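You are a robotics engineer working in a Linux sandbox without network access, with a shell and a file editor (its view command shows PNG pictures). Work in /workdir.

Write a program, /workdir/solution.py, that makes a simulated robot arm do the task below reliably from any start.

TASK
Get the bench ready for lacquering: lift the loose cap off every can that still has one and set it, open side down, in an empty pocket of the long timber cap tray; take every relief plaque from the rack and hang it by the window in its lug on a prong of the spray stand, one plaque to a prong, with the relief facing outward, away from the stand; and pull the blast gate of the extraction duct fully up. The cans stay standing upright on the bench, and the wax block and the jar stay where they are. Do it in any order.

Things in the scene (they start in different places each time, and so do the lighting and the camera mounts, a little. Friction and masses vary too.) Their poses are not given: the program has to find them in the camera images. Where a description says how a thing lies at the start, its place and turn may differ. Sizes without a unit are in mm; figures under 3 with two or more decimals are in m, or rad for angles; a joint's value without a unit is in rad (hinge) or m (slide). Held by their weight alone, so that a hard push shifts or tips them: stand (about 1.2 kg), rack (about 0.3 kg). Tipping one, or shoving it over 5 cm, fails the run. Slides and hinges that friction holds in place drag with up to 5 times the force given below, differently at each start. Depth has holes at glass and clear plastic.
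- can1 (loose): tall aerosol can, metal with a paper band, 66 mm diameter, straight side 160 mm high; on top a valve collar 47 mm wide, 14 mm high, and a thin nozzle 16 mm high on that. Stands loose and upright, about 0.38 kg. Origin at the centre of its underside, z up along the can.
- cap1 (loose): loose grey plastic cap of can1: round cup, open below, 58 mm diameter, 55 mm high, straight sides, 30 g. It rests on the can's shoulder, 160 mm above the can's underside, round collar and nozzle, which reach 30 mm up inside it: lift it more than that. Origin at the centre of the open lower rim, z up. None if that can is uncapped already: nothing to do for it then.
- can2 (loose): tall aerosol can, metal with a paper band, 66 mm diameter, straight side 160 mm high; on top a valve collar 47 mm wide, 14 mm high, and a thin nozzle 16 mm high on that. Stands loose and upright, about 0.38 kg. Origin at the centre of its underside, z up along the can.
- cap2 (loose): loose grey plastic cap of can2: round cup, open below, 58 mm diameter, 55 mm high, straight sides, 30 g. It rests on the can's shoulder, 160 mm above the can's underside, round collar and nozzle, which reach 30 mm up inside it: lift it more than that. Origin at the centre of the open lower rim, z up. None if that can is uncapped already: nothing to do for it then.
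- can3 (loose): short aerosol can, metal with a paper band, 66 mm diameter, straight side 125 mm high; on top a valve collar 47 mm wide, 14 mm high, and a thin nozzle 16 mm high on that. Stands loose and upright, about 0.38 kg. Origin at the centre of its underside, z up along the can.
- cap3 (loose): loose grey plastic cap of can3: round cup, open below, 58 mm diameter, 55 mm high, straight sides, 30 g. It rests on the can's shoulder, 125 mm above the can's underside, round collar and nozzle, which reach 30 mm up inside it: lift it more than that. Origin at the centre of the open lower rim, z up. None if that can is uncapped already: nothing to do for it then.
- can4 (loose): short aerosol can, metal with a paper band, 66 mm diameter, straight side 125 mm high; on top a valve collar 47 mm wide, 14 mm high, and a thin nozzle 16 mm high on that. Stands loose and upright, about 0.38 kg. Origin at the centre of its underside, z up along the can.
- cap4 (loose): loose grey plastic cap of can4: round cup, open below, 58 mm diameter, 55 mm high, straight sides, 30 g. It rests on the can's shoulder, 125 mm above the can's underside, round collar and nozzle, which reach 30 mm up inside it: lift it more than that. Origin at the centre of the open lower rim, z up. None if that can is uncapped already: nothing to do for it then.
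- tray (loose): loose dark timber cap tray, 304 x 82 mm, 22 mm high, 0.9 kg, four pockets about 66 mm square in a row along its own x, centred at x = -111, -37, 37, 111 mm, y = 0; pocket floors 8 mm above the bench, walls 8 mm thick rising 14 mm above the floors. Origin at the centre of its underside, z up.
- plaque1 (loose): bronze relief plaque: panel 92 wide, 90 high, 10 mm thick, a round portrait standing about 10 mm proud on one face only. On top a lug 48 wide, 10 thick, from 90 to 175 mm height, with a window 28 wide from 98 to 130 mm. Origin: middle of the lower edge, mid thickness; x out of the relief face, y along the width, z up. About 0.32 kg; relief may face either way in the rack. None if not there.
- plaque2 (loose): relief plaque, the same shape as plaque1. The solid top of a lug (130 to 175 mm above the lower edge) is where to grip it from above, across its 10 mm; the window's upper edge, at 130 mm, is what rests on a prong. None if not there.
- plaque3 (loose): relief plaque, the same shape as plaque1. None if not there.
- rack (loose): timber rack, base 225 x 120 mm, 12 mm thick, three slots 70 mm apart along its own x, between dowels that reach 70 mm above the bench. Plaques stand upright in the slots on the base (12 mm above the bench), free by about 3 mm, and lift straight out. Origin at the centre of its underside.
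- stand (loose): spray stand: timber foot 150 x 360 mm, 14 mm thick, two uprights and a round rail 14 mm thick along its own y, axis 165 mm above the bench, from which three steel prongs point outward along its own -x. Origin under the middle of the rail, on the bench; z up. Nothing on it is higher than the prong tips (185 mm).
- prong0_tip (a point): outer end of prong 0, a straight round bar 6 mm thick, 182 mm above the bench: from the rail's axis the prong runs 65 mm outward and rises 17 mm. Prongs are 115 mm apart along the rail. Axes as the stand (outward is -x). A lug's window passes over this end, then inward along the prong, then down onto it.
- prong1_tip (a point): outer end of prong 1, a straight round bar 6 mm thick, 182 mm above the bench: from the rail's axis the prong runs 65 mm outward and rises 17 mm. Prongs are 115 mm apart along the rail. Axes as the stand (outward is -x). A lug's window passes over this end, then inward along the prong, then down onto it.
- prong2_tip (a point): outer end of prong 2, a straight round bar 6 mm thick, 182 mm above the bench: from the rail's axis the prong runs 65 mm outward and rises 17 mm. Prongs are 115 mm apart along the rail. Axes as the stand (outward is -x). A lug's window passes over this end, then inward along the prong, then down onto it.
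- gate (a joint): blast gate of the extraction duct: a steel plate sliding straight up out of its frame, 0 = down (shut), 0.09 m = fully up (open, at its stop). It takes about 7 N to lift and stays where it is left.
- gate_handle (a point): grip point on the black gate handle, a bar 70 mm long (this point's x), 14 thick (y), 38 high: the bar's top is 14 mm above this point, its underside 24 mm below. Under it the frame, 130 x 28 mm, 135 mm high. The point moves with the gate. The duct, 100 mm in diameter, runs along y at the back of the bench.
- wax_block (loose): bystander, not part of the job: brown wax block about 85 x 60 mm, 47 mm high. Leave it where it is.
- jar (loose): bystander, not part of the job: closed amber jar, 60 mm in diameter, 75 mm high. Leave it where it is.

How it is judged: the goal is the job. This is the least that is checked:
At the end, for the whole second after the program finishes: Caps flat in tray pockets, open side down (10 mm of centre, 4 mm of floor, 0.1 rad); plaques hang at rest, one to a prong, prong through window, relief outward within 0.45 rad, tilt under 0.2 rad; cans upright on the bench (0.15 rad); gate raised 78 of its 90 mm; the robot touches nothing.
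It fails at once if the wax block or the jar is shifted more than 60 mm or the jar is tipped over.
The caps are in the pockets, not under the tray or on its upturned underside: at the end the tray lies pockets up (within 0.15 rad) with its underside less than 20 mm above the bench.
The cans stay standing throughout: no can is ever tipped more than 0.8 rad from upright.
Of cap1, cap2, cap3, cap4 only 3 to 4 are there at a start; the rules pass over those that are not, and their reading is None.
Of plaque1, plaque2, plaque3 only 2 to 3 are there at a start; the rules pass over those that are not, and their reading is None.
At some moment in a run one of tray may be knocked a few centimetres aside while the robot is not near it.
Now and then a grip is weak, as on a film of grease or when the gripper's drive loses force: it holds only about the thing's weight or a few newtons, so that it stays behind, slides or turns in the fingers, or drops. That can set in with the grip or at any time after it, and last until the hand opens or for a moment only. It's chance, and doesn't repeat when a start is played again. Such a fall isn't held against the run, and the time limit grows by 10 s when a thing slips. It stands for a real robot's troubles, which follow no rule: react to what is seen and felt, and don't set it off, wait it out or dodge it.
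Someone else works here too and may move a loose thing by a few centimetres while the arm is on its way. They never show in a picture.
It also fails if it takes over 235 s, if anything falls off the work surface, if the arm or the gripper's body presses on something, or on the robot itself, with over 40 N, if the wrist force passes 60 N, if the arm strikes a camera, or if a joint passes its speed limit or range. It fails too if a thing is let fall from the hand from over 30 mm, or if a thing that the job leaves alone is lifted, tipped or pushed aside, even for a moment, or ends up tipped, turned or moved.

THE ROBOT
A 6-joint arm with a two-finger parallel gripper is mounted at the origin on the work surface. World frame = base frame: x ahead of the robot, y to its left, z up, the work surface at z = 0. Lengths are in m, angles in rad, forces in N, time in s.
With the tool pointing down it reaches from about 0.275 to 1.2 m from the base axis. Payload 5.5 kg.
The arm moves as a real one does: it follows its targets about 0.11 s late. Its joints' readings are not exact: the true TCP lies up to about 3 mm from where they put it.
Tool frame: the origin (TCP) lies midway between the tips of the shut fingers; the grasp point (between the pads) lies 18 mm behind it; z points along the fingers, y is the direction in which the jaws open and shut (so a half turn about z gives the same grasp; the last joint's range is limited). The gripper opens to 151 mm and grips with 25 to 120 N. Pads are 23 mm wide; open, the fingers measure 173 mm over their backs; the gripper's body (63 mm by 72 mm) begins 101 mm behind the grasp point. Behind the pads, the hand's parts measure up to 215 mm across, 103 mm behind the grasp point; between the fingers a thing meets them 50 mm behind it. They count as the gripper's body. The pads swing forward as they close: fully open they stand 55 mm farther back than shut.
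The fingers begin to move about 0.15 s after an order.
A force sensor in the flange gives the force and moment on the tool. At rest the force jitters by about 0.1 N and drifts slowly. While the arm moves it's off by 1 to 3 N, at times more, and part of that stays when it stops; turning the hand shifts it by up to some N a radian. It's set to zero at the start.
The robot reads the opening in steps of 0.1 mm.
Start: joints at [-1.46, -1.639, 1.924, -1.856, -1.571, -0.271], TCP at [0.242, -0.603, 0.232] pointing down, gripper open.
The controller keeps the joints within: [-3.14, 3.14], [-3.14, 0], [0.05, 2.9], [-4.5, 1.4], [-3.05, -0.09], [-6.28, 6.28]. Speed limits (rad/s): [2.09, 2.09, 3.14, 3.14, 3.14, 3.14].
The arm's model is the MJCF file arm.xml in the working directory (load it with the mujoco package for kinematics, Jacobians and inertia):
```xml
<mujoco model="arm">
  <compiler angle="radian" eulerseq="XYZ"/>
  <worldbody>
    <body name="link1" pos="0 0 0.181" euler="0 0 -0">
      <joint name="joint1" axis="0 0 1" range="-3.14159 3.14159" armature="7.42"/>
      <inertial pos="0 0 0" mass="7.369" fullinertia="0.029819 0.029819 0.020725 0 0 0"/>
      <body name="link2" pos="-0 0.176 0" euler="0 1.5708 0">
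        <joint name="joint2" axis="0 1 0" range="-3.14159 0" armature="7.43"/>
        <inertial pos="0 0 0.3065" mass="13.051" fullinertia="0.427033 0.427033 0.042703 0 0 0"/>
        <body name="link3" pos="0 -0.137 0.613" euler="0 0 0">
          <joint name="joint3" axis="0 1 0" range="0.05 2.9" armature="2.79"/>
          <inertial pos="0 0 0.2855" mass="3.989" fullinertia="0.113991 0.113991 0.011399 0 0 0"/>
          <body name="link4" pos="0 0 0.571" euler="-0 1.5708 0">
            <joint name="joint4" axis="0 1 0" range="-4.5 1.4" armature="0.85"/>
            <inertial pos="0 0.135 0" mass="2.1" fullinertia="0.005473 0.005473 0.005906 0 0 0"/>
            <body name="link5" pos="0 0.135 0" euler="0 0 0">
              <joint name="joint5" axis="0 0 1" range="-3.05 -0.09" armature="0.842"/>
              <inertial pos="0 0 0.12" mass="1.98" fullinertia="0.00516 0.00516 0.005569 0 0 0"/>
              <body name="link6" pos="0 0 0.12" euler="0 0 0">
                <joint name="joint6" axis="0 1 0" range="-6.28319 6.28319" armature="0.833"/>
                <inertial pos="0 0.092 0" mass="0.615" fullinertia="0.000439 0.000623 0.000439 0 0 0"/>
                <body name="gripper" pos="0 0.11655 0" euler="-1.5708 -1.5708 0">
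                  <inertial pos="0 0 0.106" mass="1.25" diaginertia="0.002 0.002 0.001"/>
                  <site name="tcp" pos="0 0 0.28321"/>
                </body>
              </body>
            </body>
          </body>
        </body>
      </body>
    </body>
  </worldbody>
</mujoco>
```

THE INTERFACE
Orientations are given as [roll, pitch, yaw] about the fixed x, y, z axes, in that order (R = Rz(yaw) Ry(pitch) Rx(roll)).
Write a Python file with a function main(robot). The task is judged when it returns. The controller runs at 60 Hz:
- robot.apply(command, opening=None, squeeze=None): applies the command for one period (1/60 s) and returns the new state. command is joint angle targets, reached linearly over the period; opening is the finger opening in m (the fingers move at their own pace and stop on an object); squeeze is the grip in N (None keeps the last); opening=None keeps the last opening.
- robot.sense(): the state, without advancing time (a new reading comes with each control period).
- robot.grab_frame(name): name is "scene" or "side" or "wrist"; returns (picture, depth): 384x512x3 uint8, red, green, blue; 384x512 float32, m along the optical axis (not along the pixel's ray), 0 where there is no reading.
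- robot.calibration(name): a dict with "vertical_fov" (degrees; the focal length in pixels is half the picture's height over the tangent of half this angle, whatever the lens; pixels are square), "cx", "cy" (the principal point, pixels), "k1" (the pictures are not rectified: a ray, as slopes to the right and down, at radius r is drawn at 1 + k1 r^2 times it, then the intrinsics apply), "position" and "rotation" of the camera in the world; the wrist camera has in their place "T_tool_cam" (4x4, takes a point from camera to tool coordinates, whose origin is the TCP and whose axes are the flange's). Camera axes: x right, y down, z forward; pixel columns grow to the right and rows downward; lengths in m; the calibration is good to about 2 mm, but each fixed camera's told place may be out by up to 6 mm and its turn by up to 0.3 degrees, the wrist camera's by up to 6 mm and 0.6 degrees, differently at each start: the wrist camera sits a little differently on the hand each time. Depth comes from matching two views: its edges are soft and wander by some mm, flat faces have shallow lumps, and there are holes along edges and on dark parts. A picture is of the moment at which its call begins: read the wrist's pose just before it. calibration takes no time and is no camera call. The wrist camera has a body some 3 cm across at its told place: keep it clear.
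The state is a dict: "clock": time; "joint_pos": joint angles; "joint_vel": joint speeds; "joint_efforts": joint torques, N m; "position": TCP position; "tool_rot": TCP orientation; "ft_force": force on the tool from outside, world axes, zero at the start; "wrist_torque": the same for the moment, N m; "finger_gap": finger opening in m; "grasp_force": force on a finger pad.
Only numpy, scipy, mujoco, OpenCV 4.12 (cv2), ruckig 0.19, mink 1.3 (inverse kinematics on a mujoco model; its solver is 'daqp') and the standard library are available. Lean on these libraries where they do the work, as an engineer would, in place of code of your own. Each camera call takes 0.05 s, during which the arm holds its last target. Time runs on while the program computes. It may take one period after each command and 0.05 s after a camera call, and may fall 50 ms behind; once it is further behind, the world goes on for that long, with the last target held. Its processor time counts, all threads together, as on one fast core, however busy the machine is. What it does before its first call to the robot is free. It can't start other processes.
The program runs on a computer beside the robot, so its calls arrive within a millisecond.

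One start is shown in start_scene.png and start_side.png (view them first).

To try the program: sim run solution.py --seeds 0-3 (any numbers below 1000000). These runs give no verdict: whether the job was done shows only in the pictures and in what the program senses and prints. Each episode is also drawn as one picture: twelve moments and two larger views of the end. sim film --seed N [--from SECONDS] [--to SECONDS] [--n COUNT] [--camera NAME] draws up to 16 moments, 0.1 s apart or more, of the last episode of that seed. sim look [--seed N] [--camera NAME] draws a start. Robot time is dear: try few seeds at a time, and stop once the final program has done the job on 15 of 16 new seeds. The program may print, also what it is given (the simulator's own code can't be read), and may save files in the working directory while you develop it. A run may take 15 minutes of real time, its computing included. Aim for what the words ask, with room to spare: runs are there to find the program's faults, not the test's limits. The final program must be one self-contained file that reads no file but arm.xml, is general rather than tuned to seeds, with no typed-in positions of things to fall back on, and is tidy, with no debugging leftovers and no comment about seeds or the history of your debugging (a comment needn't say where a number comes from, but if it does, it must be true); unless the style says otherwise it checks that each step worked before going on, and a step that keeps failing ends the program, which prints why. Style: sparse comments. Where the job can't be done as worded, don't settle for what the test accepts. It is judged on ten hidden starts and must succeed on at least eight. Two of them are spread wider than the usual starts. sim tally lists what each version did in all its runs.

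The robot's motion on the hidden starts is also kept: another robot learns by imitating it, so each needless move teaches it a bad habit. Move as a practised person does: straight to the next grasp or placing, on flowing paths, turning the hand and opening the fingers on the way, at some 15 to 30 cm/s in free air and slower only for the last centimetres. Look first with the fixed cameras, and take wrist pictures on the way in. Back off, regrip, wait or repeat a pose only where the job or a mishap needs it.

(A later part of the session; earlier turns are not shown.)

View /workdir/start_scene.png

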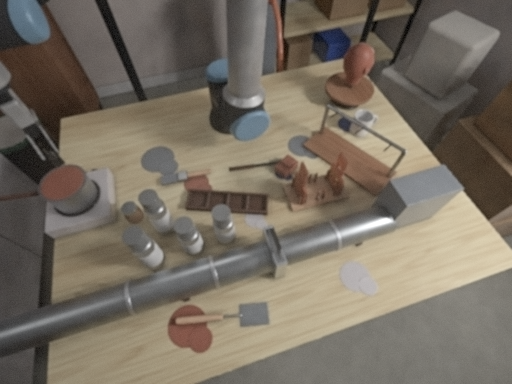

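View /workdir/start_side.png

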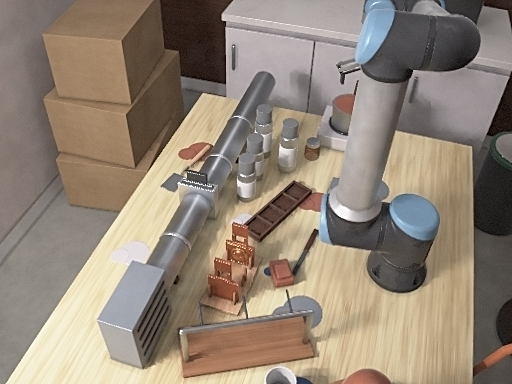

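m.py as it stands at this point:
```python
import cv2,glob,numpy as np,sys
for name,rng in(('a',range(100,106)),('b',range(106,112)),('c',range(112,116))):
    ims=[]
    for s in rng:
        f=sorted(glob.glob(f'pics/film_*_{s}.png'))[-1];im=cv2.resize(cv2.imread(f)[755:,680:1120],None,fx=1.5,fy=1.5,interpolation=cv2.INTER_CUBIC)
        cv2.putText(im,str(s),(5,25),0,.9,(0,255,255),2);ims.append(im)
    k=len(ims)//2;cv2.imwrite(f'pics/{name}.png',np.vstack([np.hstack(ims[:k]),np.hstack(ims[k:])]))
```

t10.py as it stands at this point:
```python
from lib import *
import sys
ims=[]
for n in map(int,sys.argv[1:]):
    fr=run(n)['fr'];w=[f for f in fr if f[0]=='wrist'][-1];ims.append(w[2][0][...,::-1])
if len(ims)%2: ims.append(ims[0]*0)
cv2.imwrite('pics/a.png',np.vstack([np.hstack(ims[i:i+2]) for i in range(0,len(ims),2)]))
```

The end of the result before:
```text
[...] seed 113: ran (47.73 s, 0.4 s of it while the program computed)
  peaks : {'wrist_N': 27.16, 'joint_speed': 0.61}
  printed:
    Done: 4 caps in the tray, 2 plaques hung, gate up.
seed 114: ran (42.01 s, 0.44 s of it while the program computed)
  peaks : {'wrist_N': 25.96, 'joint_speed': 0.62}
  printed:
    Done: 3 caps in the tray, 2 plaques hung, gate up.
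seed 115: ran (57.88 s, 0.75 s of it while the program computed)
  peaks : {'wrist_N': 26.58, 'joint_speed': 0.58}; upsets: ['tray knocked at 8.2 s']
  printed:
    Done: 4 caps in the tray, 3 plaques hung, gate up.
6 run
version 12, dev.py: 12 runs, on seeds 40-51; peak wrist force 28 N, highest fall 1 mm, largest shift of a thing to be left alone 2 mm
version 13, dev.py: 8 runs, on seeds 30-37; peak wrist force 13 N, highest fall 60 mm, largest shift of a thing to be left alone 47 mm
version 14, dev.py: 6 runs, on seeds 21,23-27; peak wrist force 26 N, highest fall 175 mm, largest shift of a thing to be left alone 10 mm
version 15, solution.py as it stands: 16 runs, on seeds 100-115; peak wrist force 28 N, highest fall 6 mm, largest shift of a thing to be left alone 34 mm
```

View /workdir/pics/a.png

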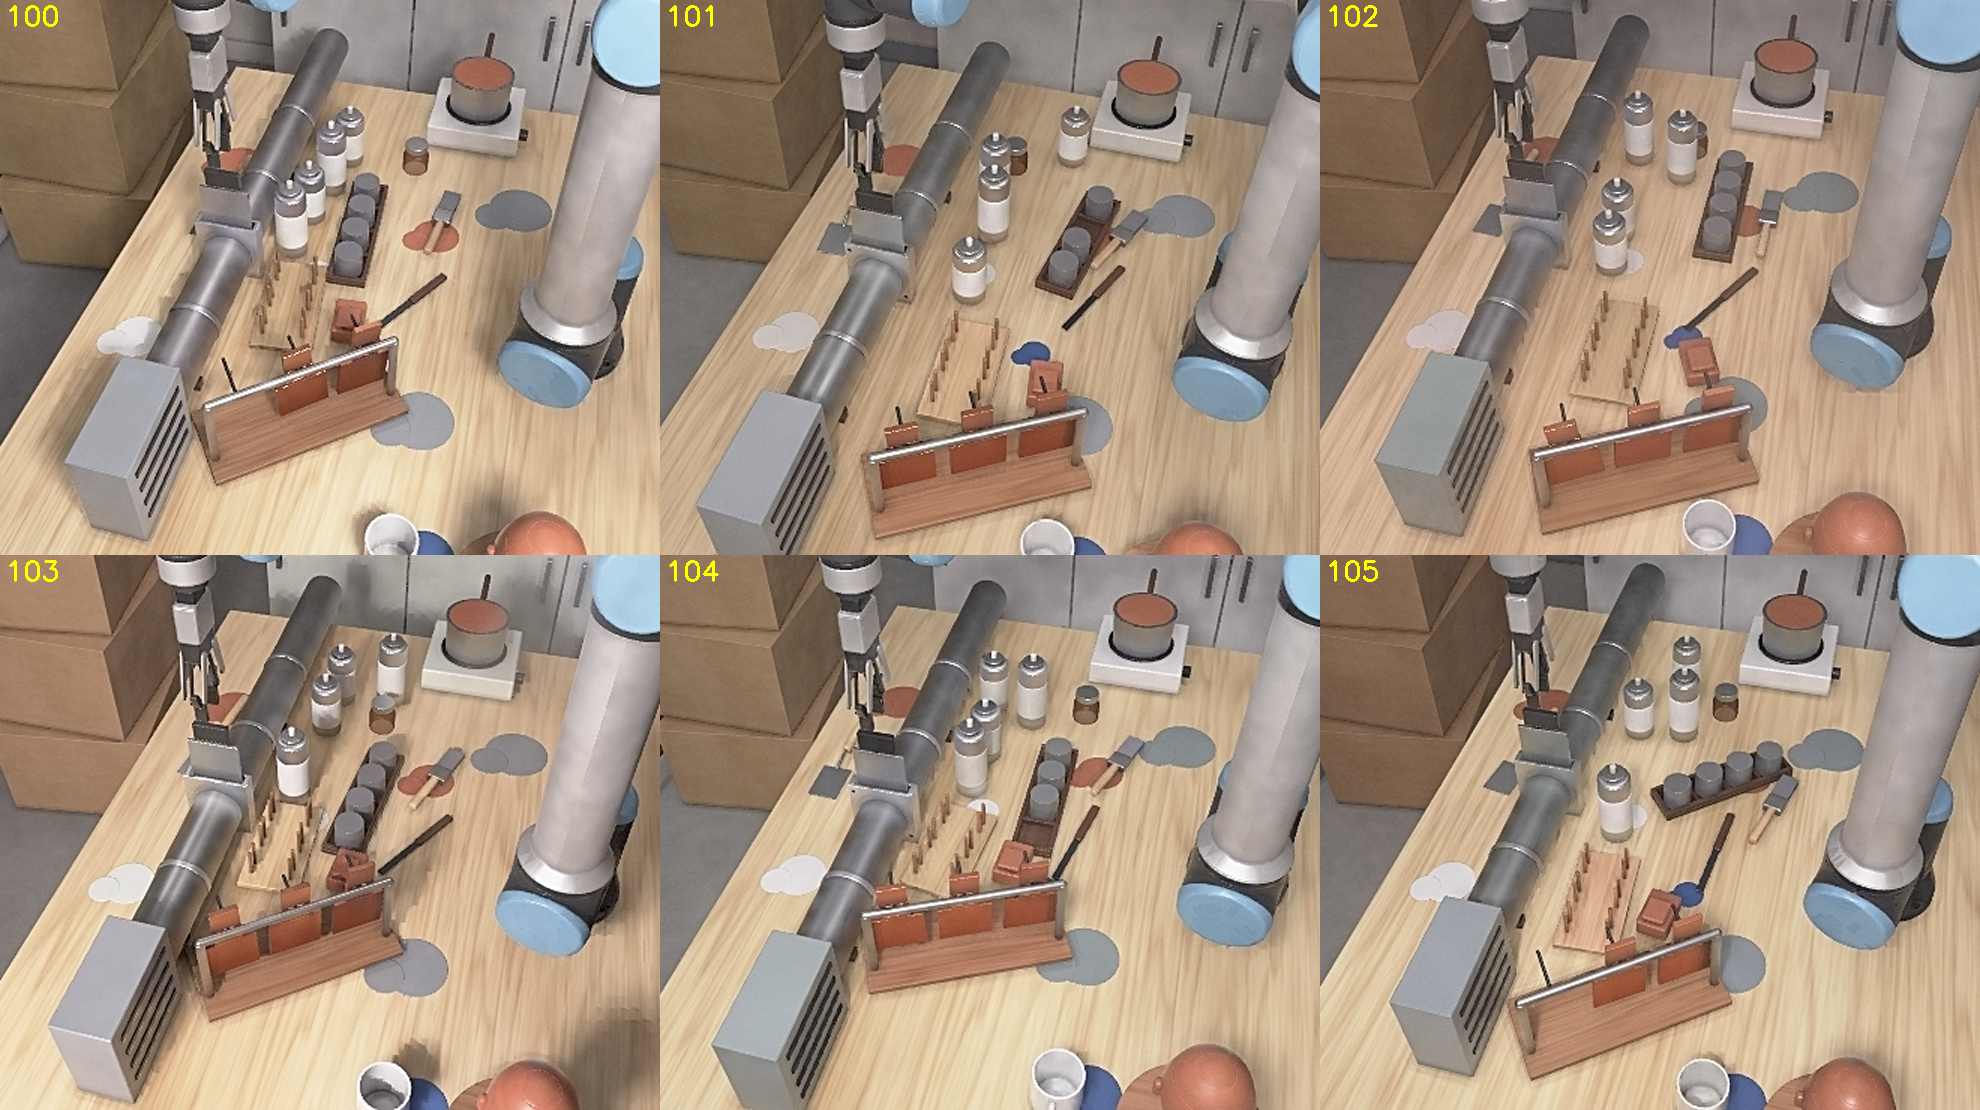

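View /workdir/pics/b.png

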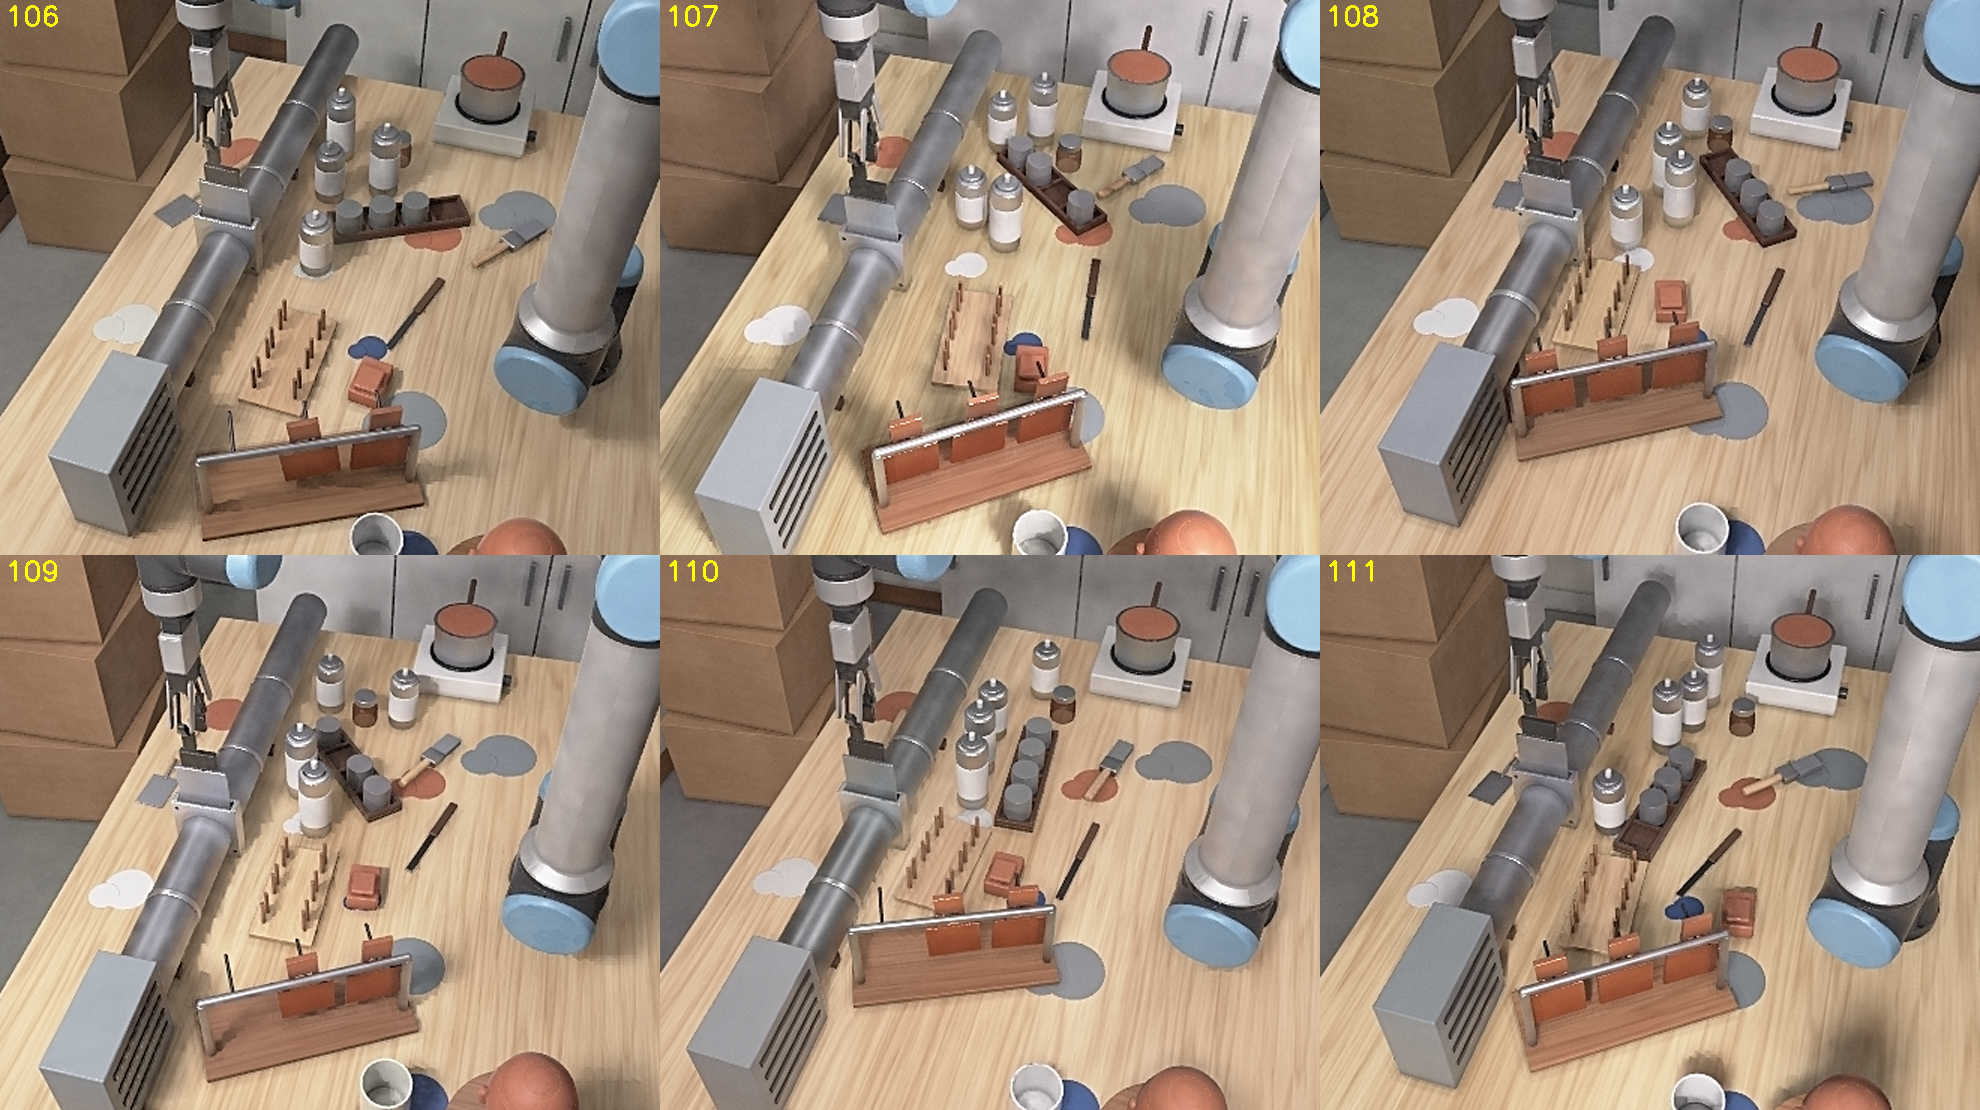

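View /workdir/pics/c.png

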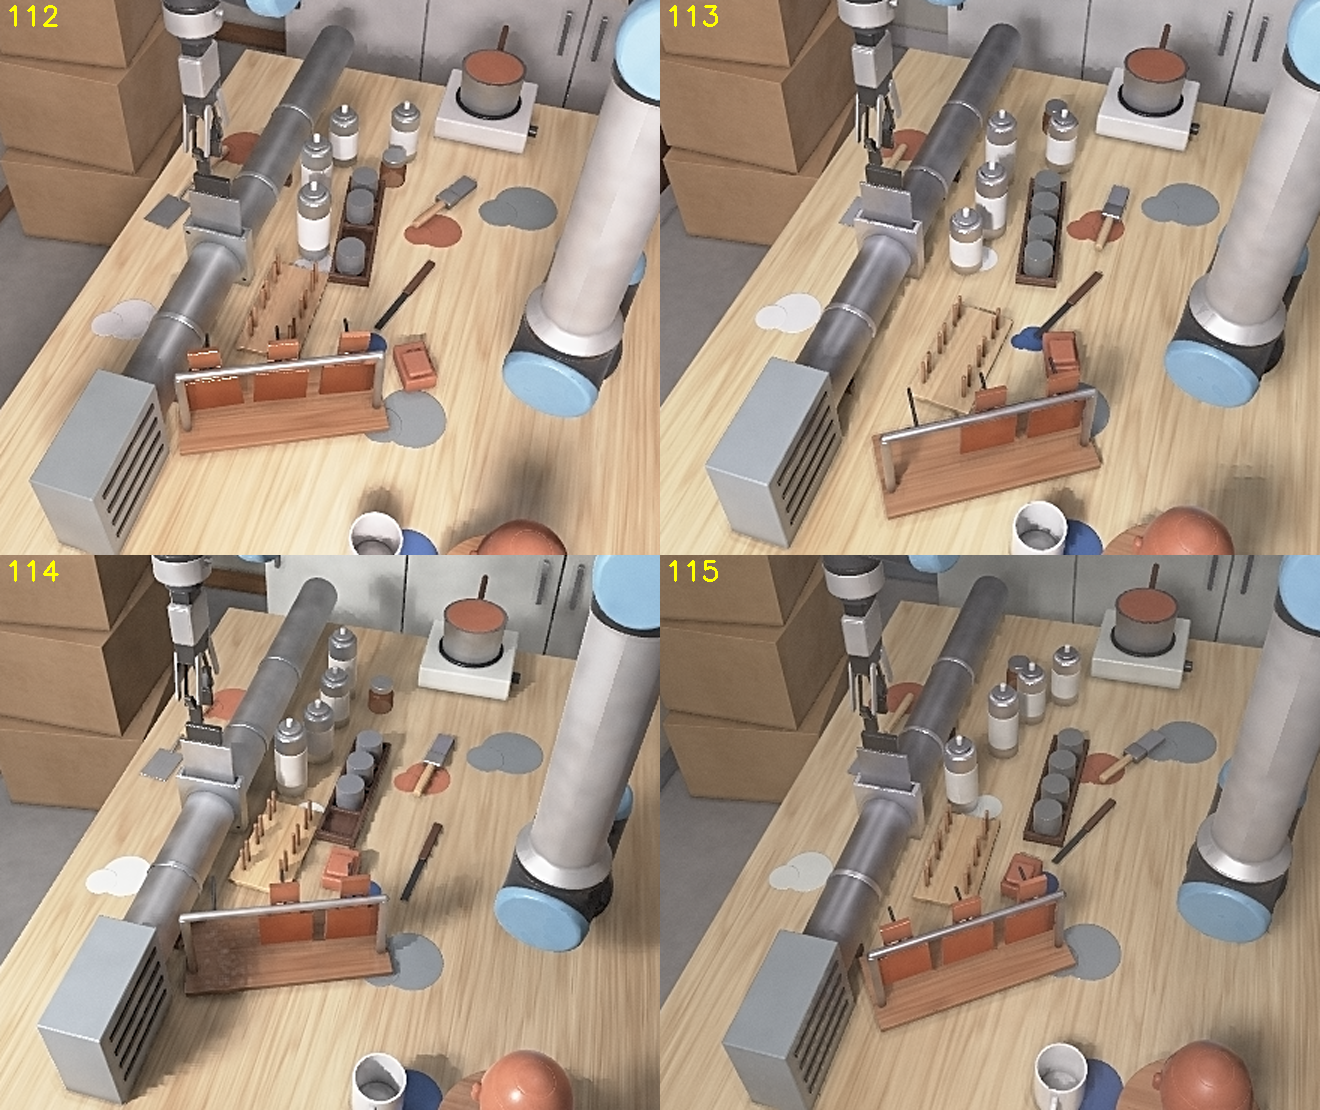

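```bash
cd /workdir && cat > m2.py <<'E'
import cv2,glob,numpy as np
rows=[]
for s in range(100,116):
    im=cv2.imread(sorted(glob.glob(f'pics/film_*_{s}.png'))[-1])
    T=[im[225*(i//4):225*(i//4+1),300*(i%4):300*(i%4+1)] for i in range(12)]
    a=cv2.resize(np.hstack([T[0][70:160,60:250],T[9][70:160,60:250]]),None,fx=2.5,fy=2.5,interpolation=cv2.INTER_CUBIC);cv2.putText(a,str(s),(5,22),0,.8,(0,0,255),2);rows.append(a)
cv2.imwrite('pics/a.png',np.hstack([np.vstack(rows[:8]),np.vstack(rows[8:])]))
E
python m2.py; sim tally --help 2>&1 | head -20; sim film --help | head -30
```

View /workdir/pics/a.png

```text
usage: sim tally [-h] [program]

positional arguments:
  program

options:
  -h, --help  show this help message and exit
usage: sim film [-h] [--seed SEED] [--from START] [--to STOP] [--n N]
                [--camera CAMERA]

options:
  -h, --help       show this help message and exit
  --seed SEED
  --from START
  --to STOP
  --n N
  --camera CAMERA
```

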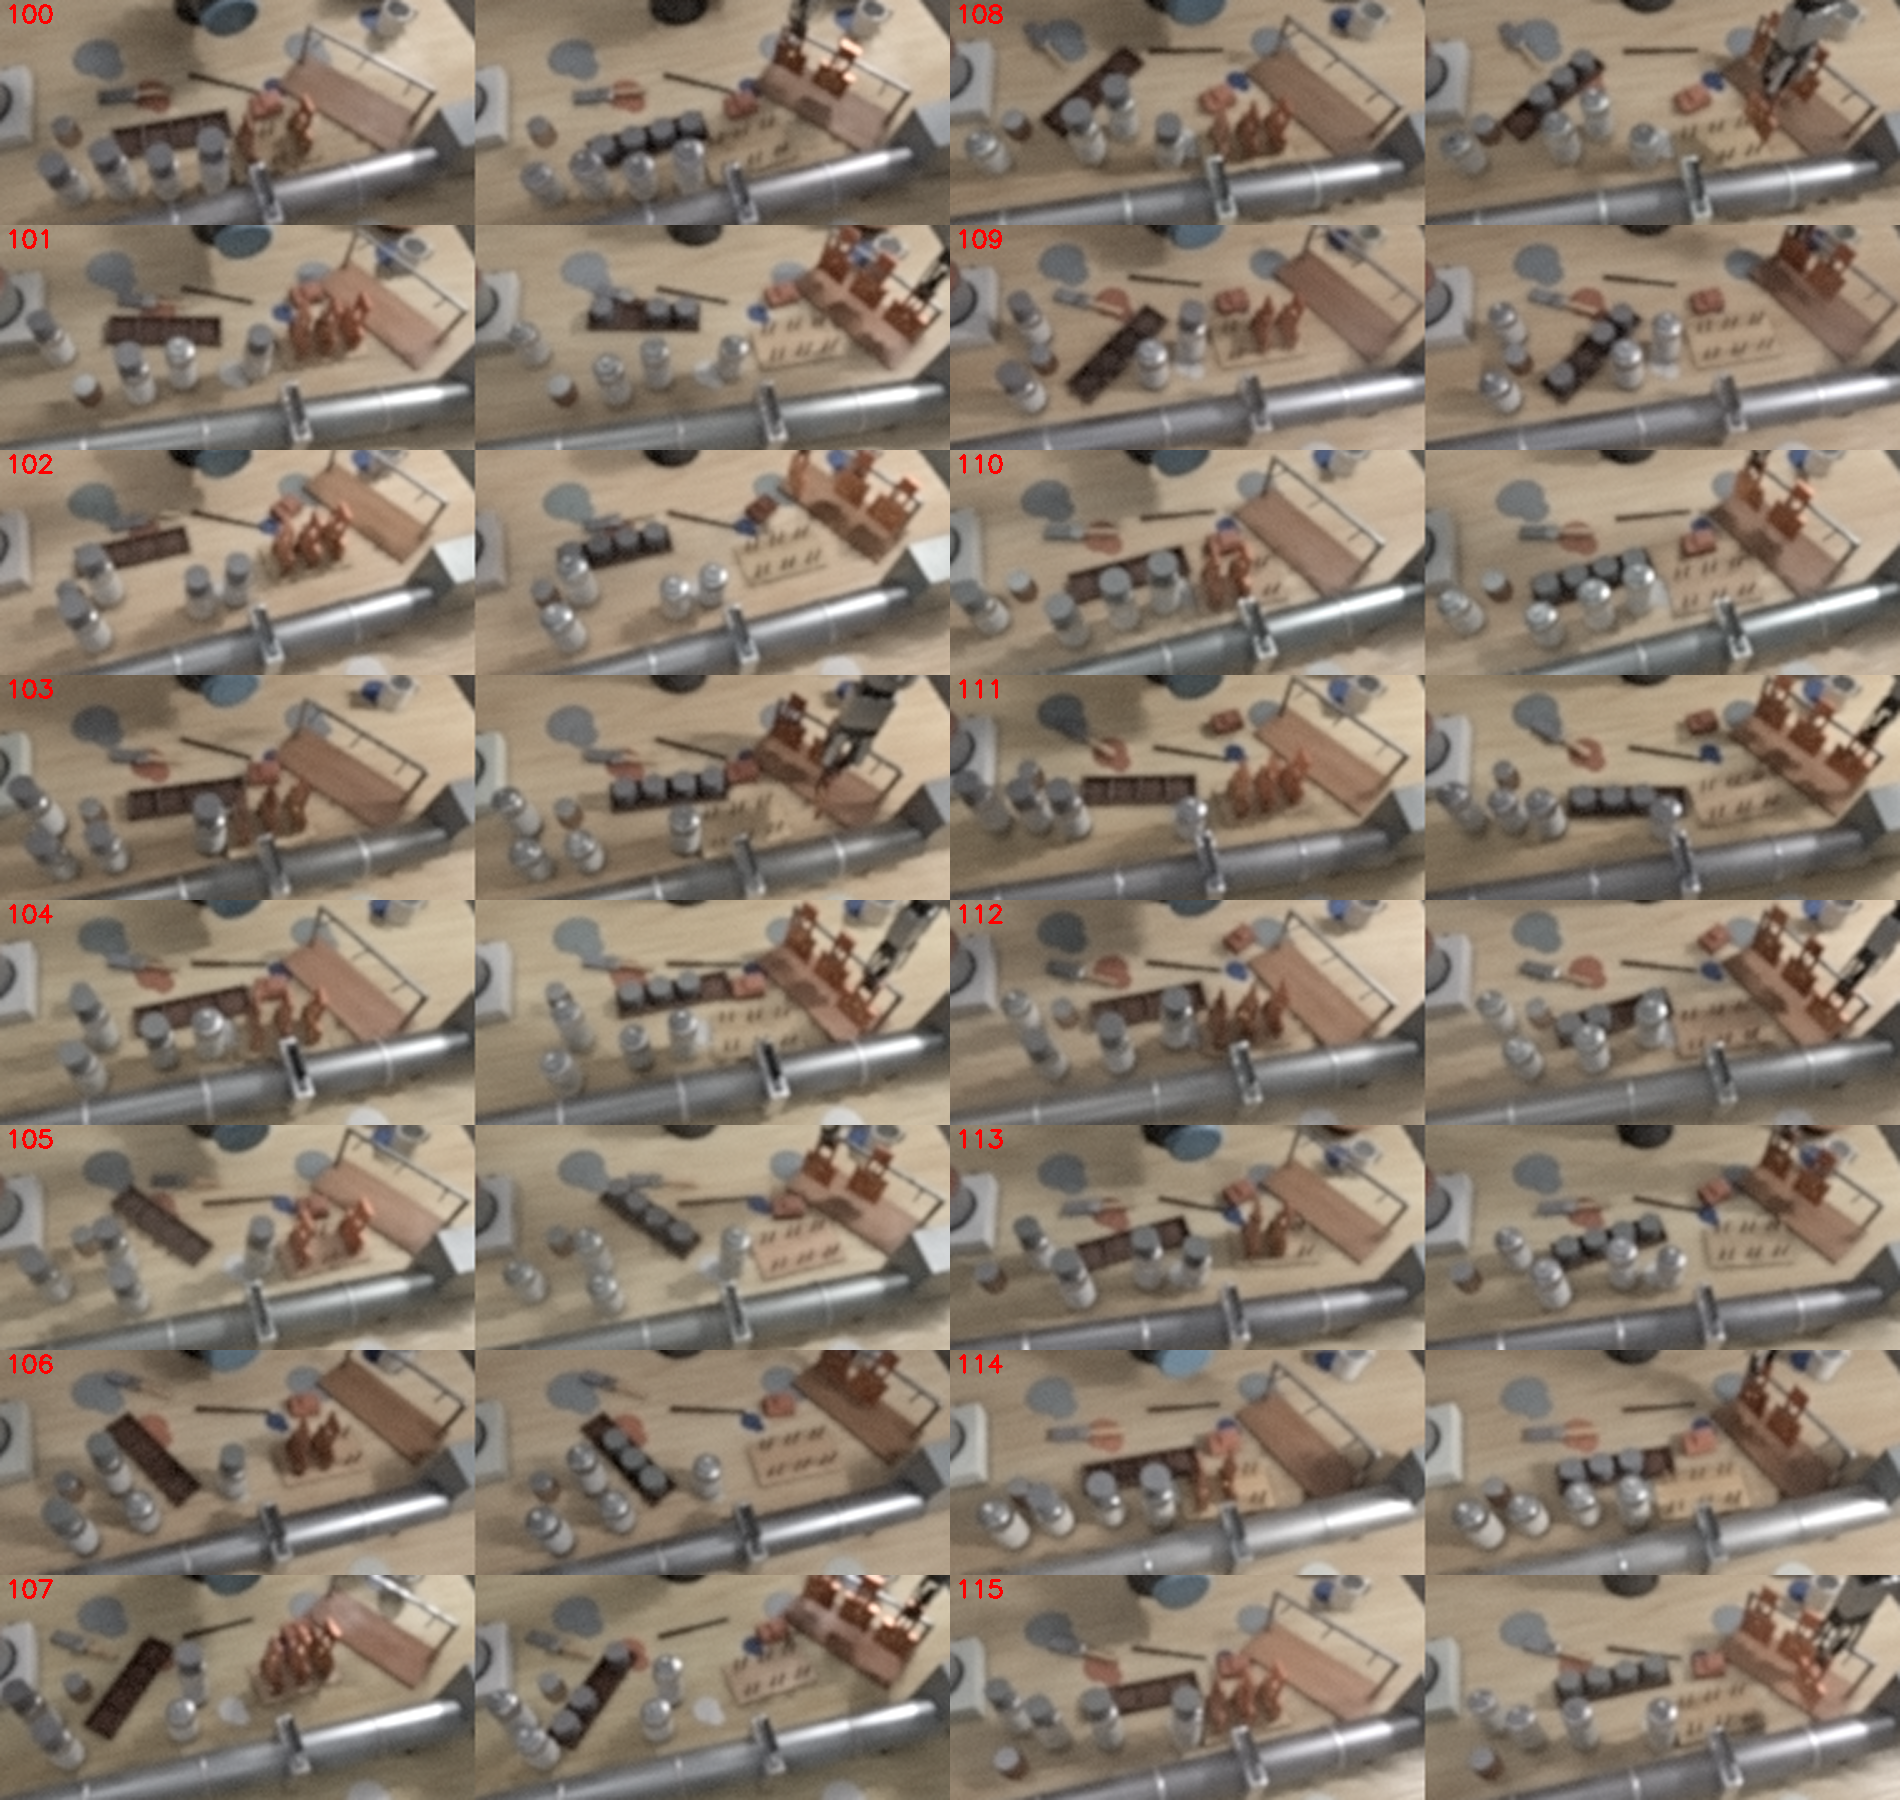

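```bash
cd /workdir && sim film --seed 103 --from 0 --to 58 --n 2 --camera side; sim look --help | head; ls -t pics | head -3; python -c "
import cv2,glob,os;f=max(glob.glob('pics/*'),key=os.path.getmtime);print(f,cv2.imread(f).shape)"
```

```text
picture: /workdir/pics/part_3_103.png
usage: sim look [-h] [--seed SEED] [--camera CAMERA]

options:
  -h, --help       show this help message and exit
  --seed SEED
  --camera CAMERA
part_3_103.png
a.png
c.png
pics/part_3_103.png (450, 1200, 3)
```

```bash
cd /workdir && cat > m3.py <<'E'
import cv2,glob,numpy as np,subprocess,re
D={100:49.7,101:51.6,102:62,103:58.1,104:51.2,105:55.3,106:44.7,107:51.7,108:60.3,109:44.6,110:49.7,111:52.2,112:50.7,113:47.7,114:42,115:57.8}
R=[]
for s,t in D.items():
    o=subprocess.run(f'sim film --seed {s} --from 0 --to {t} --n 2 --camera side',shell=True,capture_output=True,text=True).stdout
    im=cv2.imread(re.search(r'picture: (\S+)',o)[1],0);a,b=im[:,:600],im[:,600:]
    c=cv2.resize(np.dstack([b,b,a])[120:450,190:430],None,fx=2,fy=2,interpolation=cv2.INTER_CUBIC);cv2.putText(c,str(s),(5,22),0,.8,(0,255,255),2);R.append(c)
for n,k in(('a',0),('b',8)): cv2.imwrite(f'pics/{n}.png',np.vstack([np.hstack(R[k:k+4]),np.hstack(R[k+4:k+8])]))
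E
python m3.py
```

View /workdir/pics/a.png

View /workdir/pics/b.png

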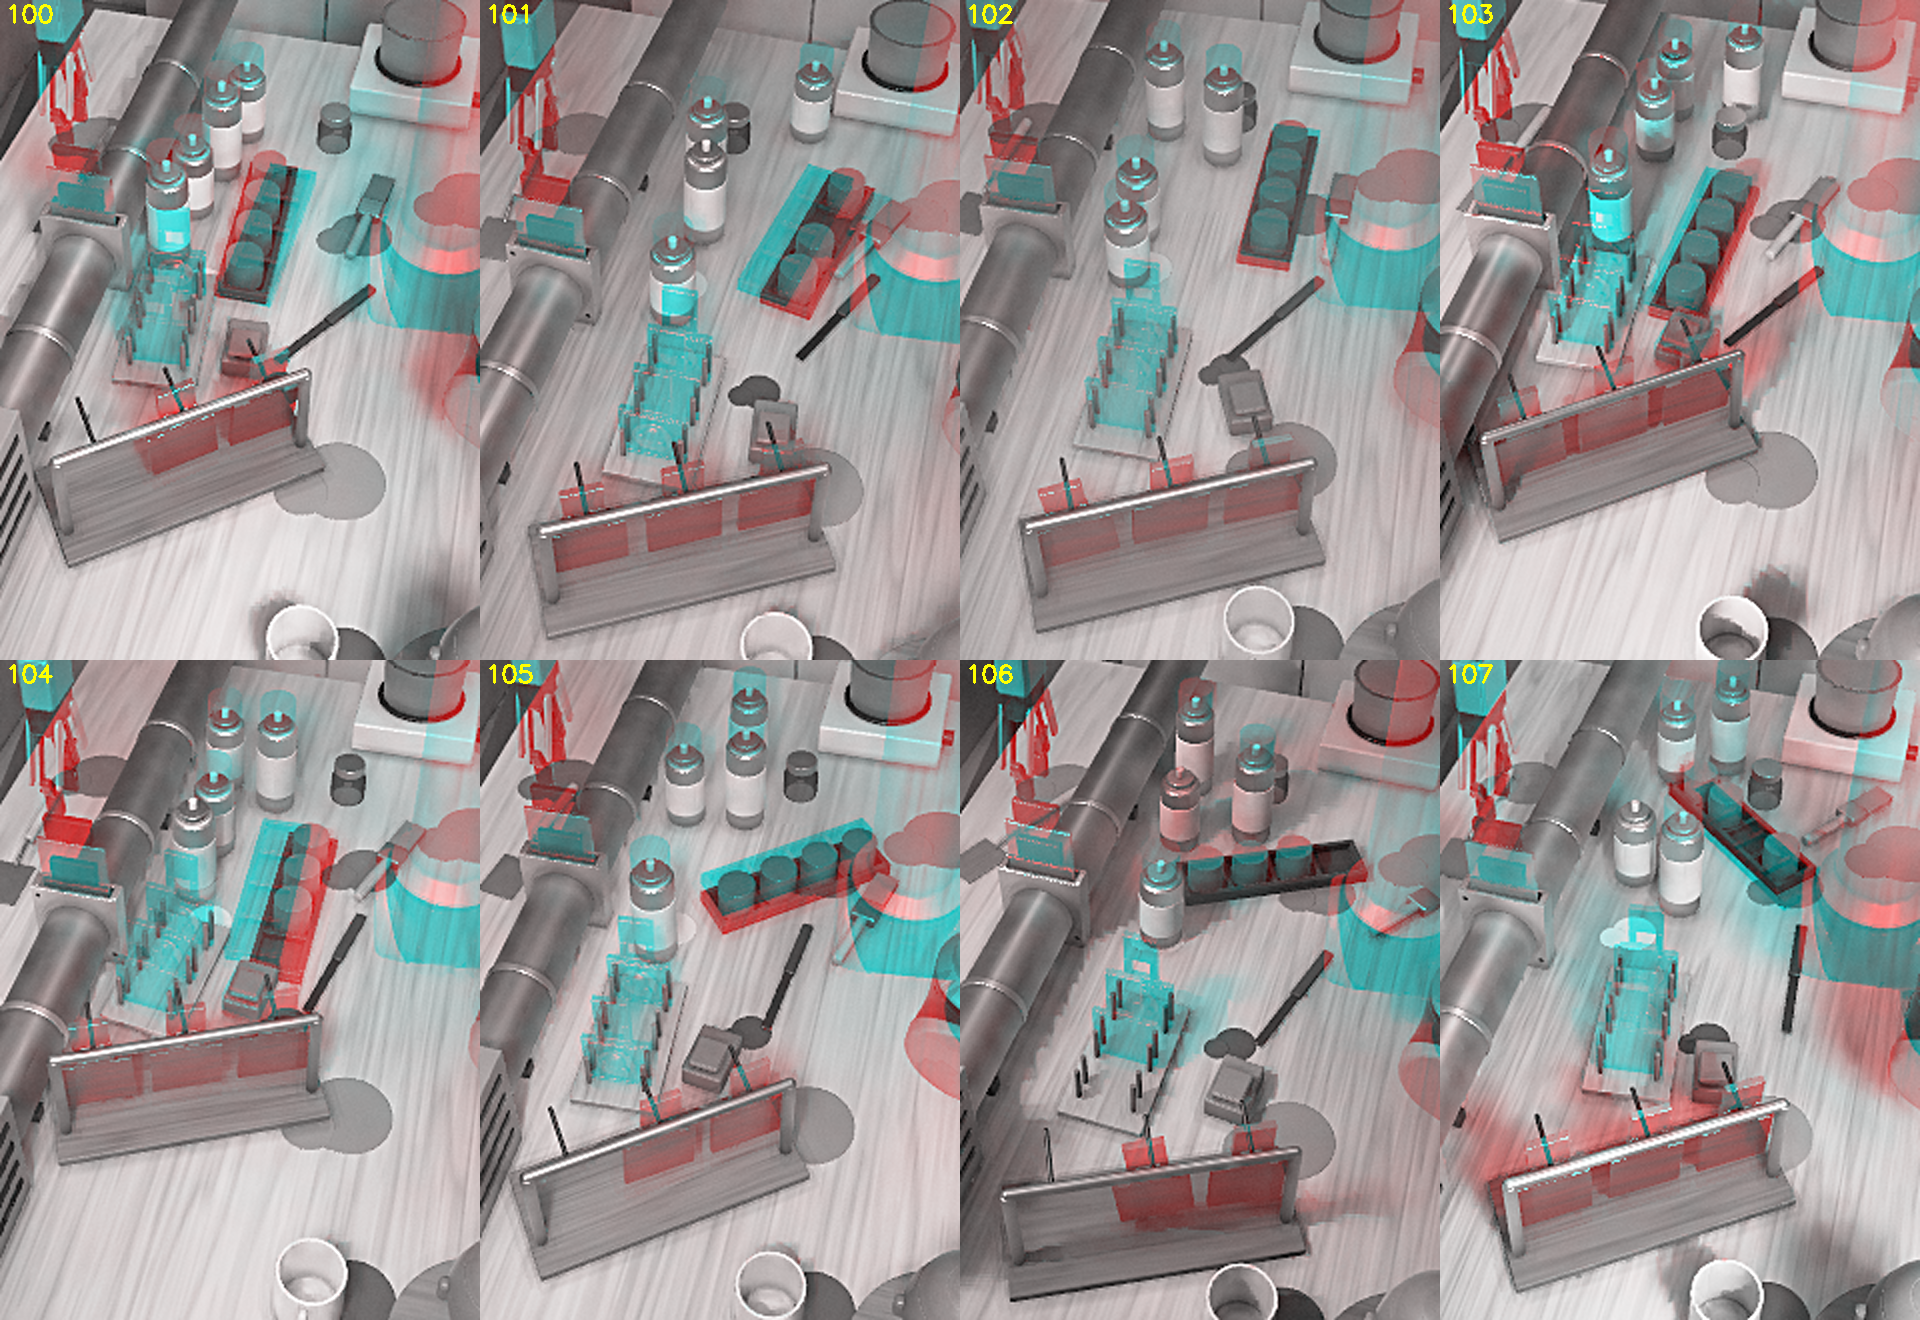

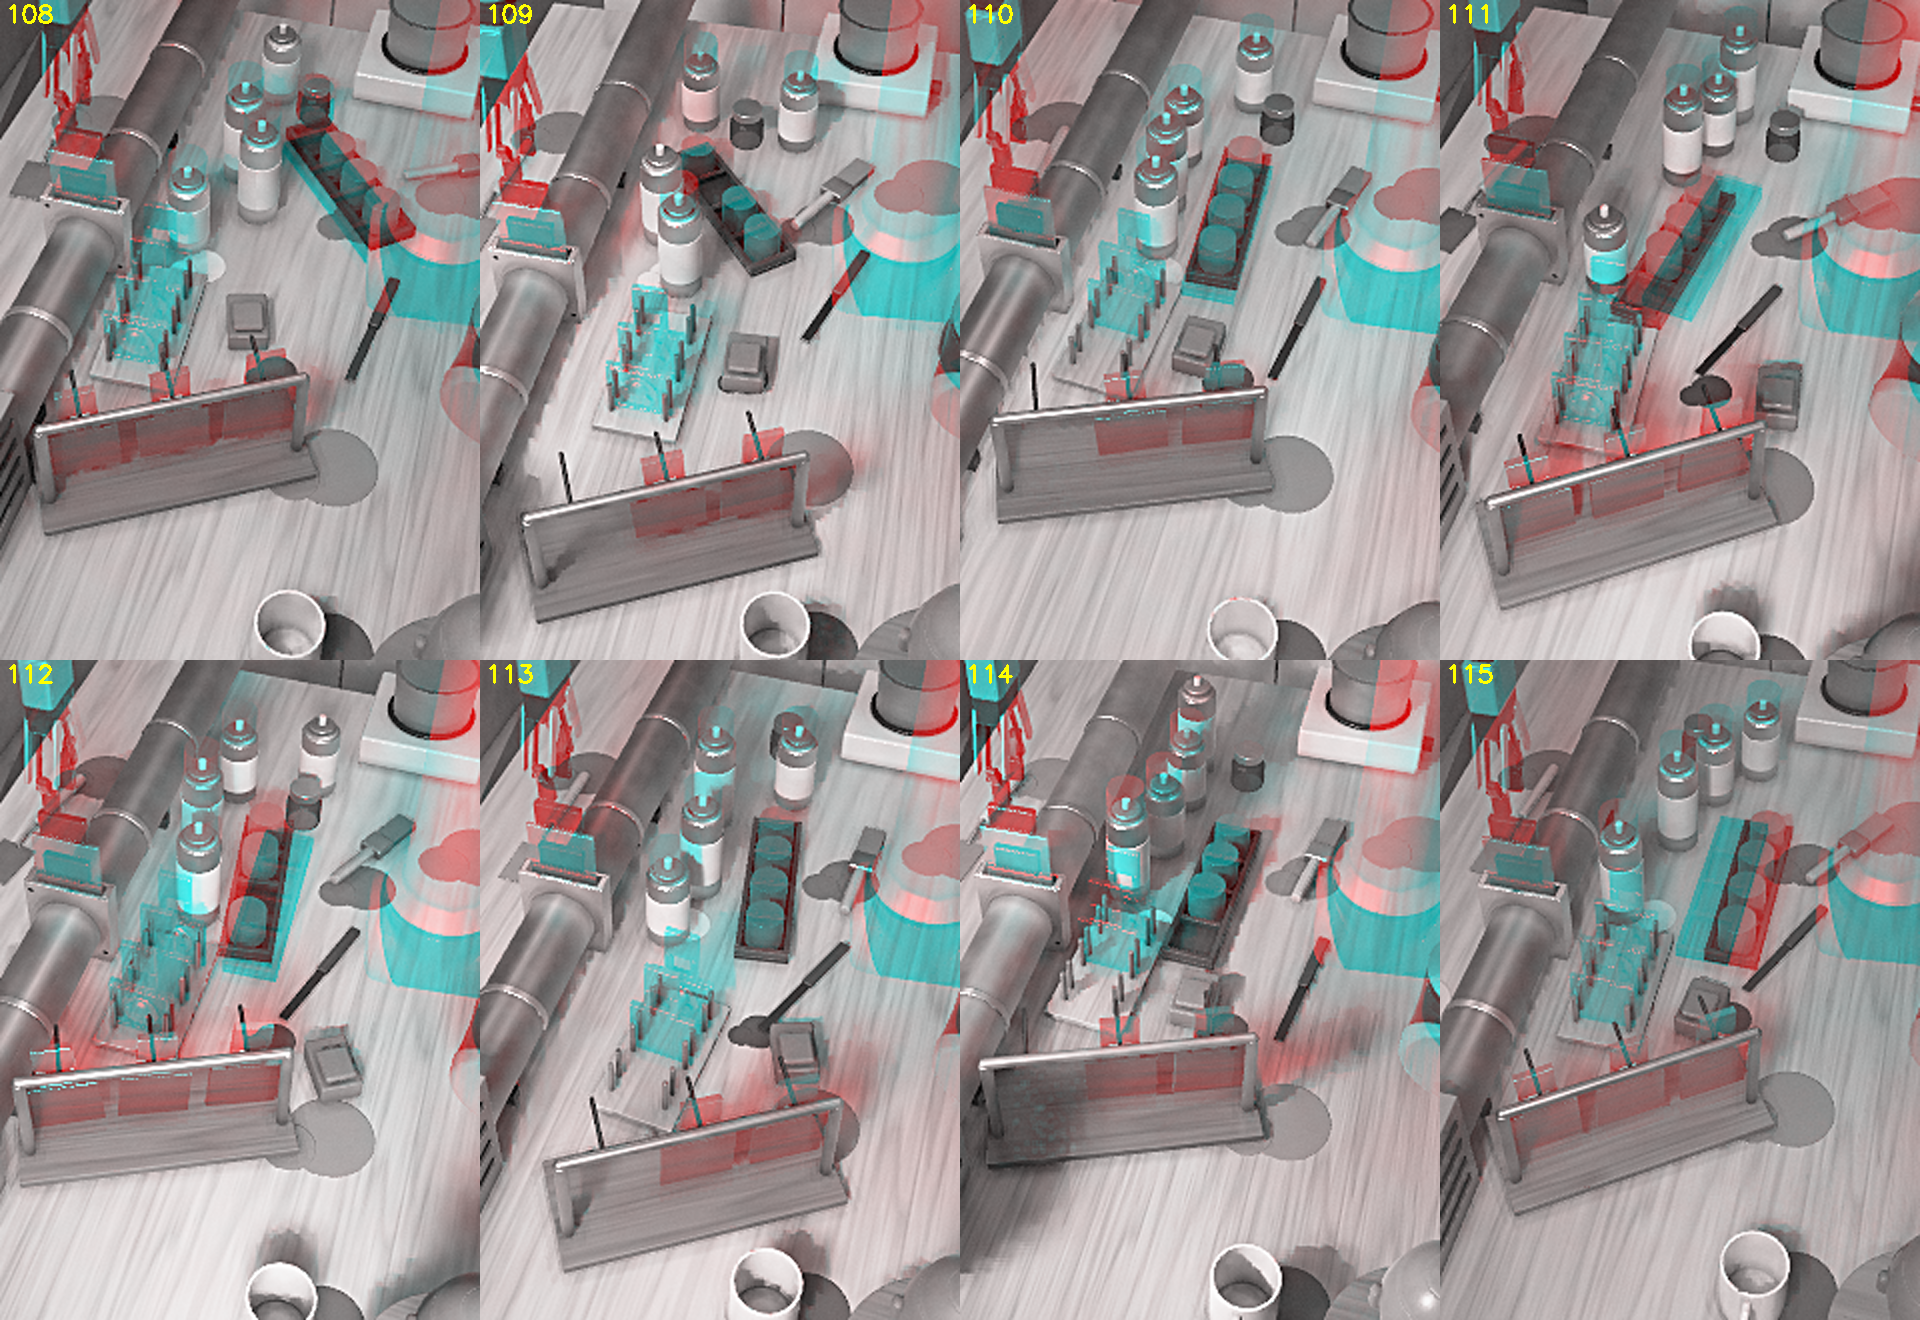

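```bash
cd /workdir && cat > m4.py <<'E'
import cv2,numpy as np,subprocess,re
def two(s,a,b,cam):
    o=subprocess.run(f'sim film --seed {s} --from {a} --to {b} --n 2 --camera {cam}',shell=True,capture_output=True,text=True).stdout
    im=cv2.imread(re.search(r'picture: (\S+)',o)[1],0);c=cv2.resize(np.dstack([im[:,600:],im[:,600:],im[:,:600]])[130:330,130:450],None,fx=2,fy=2,interpolation=cv2.INTER_CUBIC)
    cv2.putText(c,f'{s} {a}-{b}',(5,22),0,.8,(0,255,255),2);return c
cv2.imwrite('pics/a.png',np.vstack([np.hstack([two(s,a,b,'scene') for a,b in((0,t-.3),(t-.3,t+.9),(t+.9,e))]) for s,t,e in((103,29.5,58),(108,29.6,60))]))
E
python m4.py
```

View /workdir/pics/a.png

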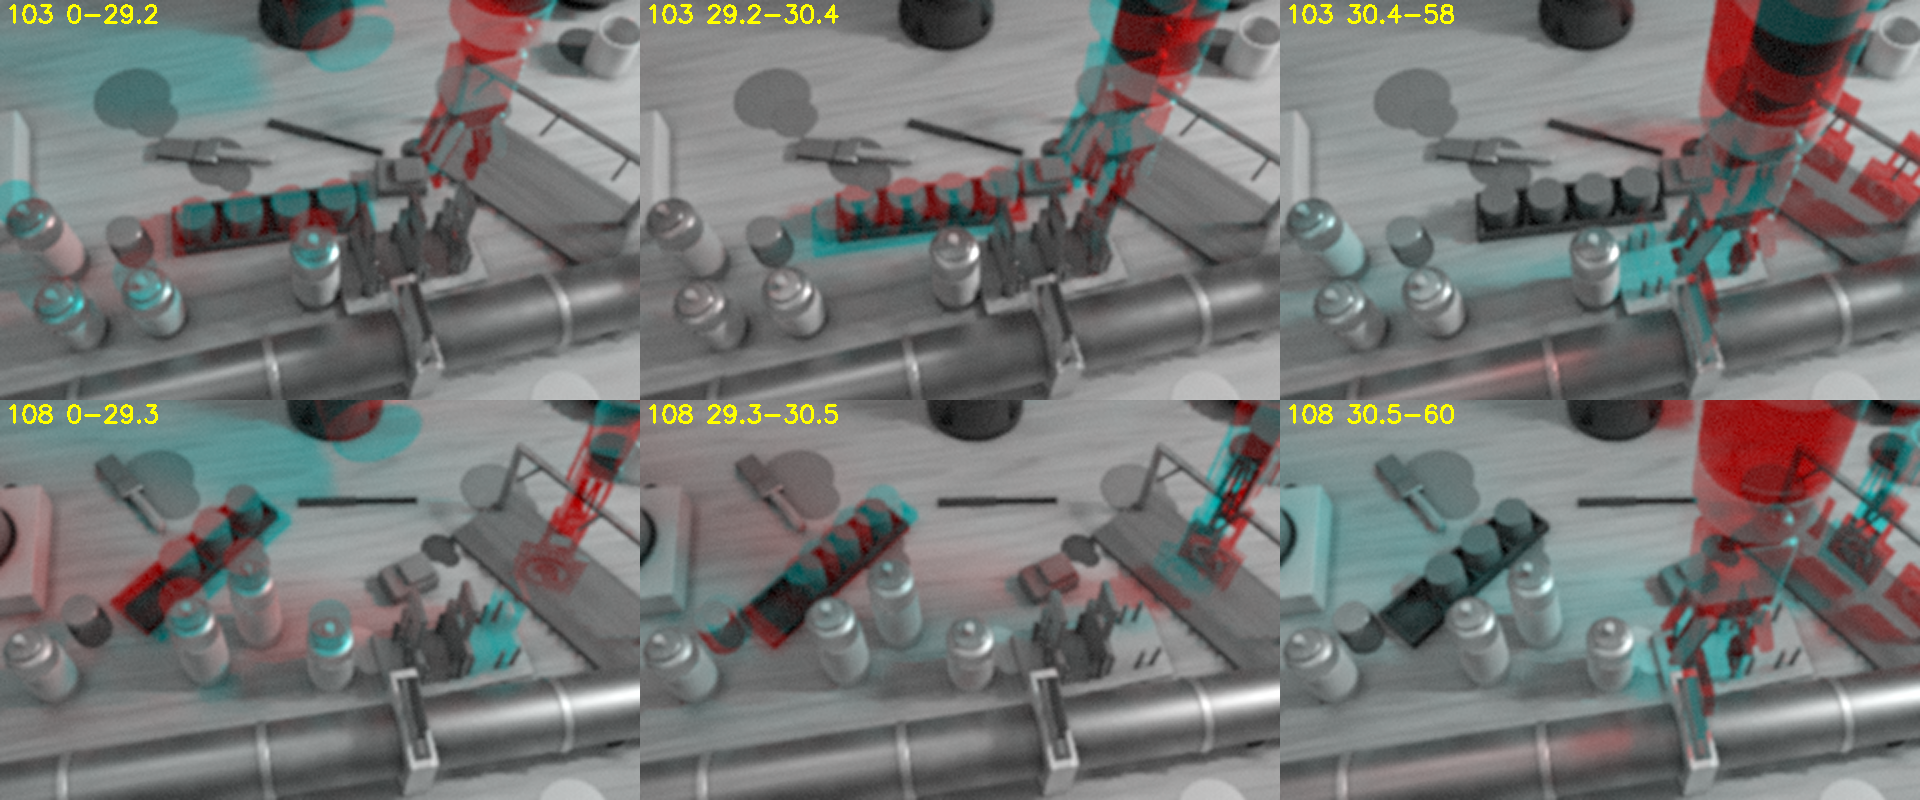

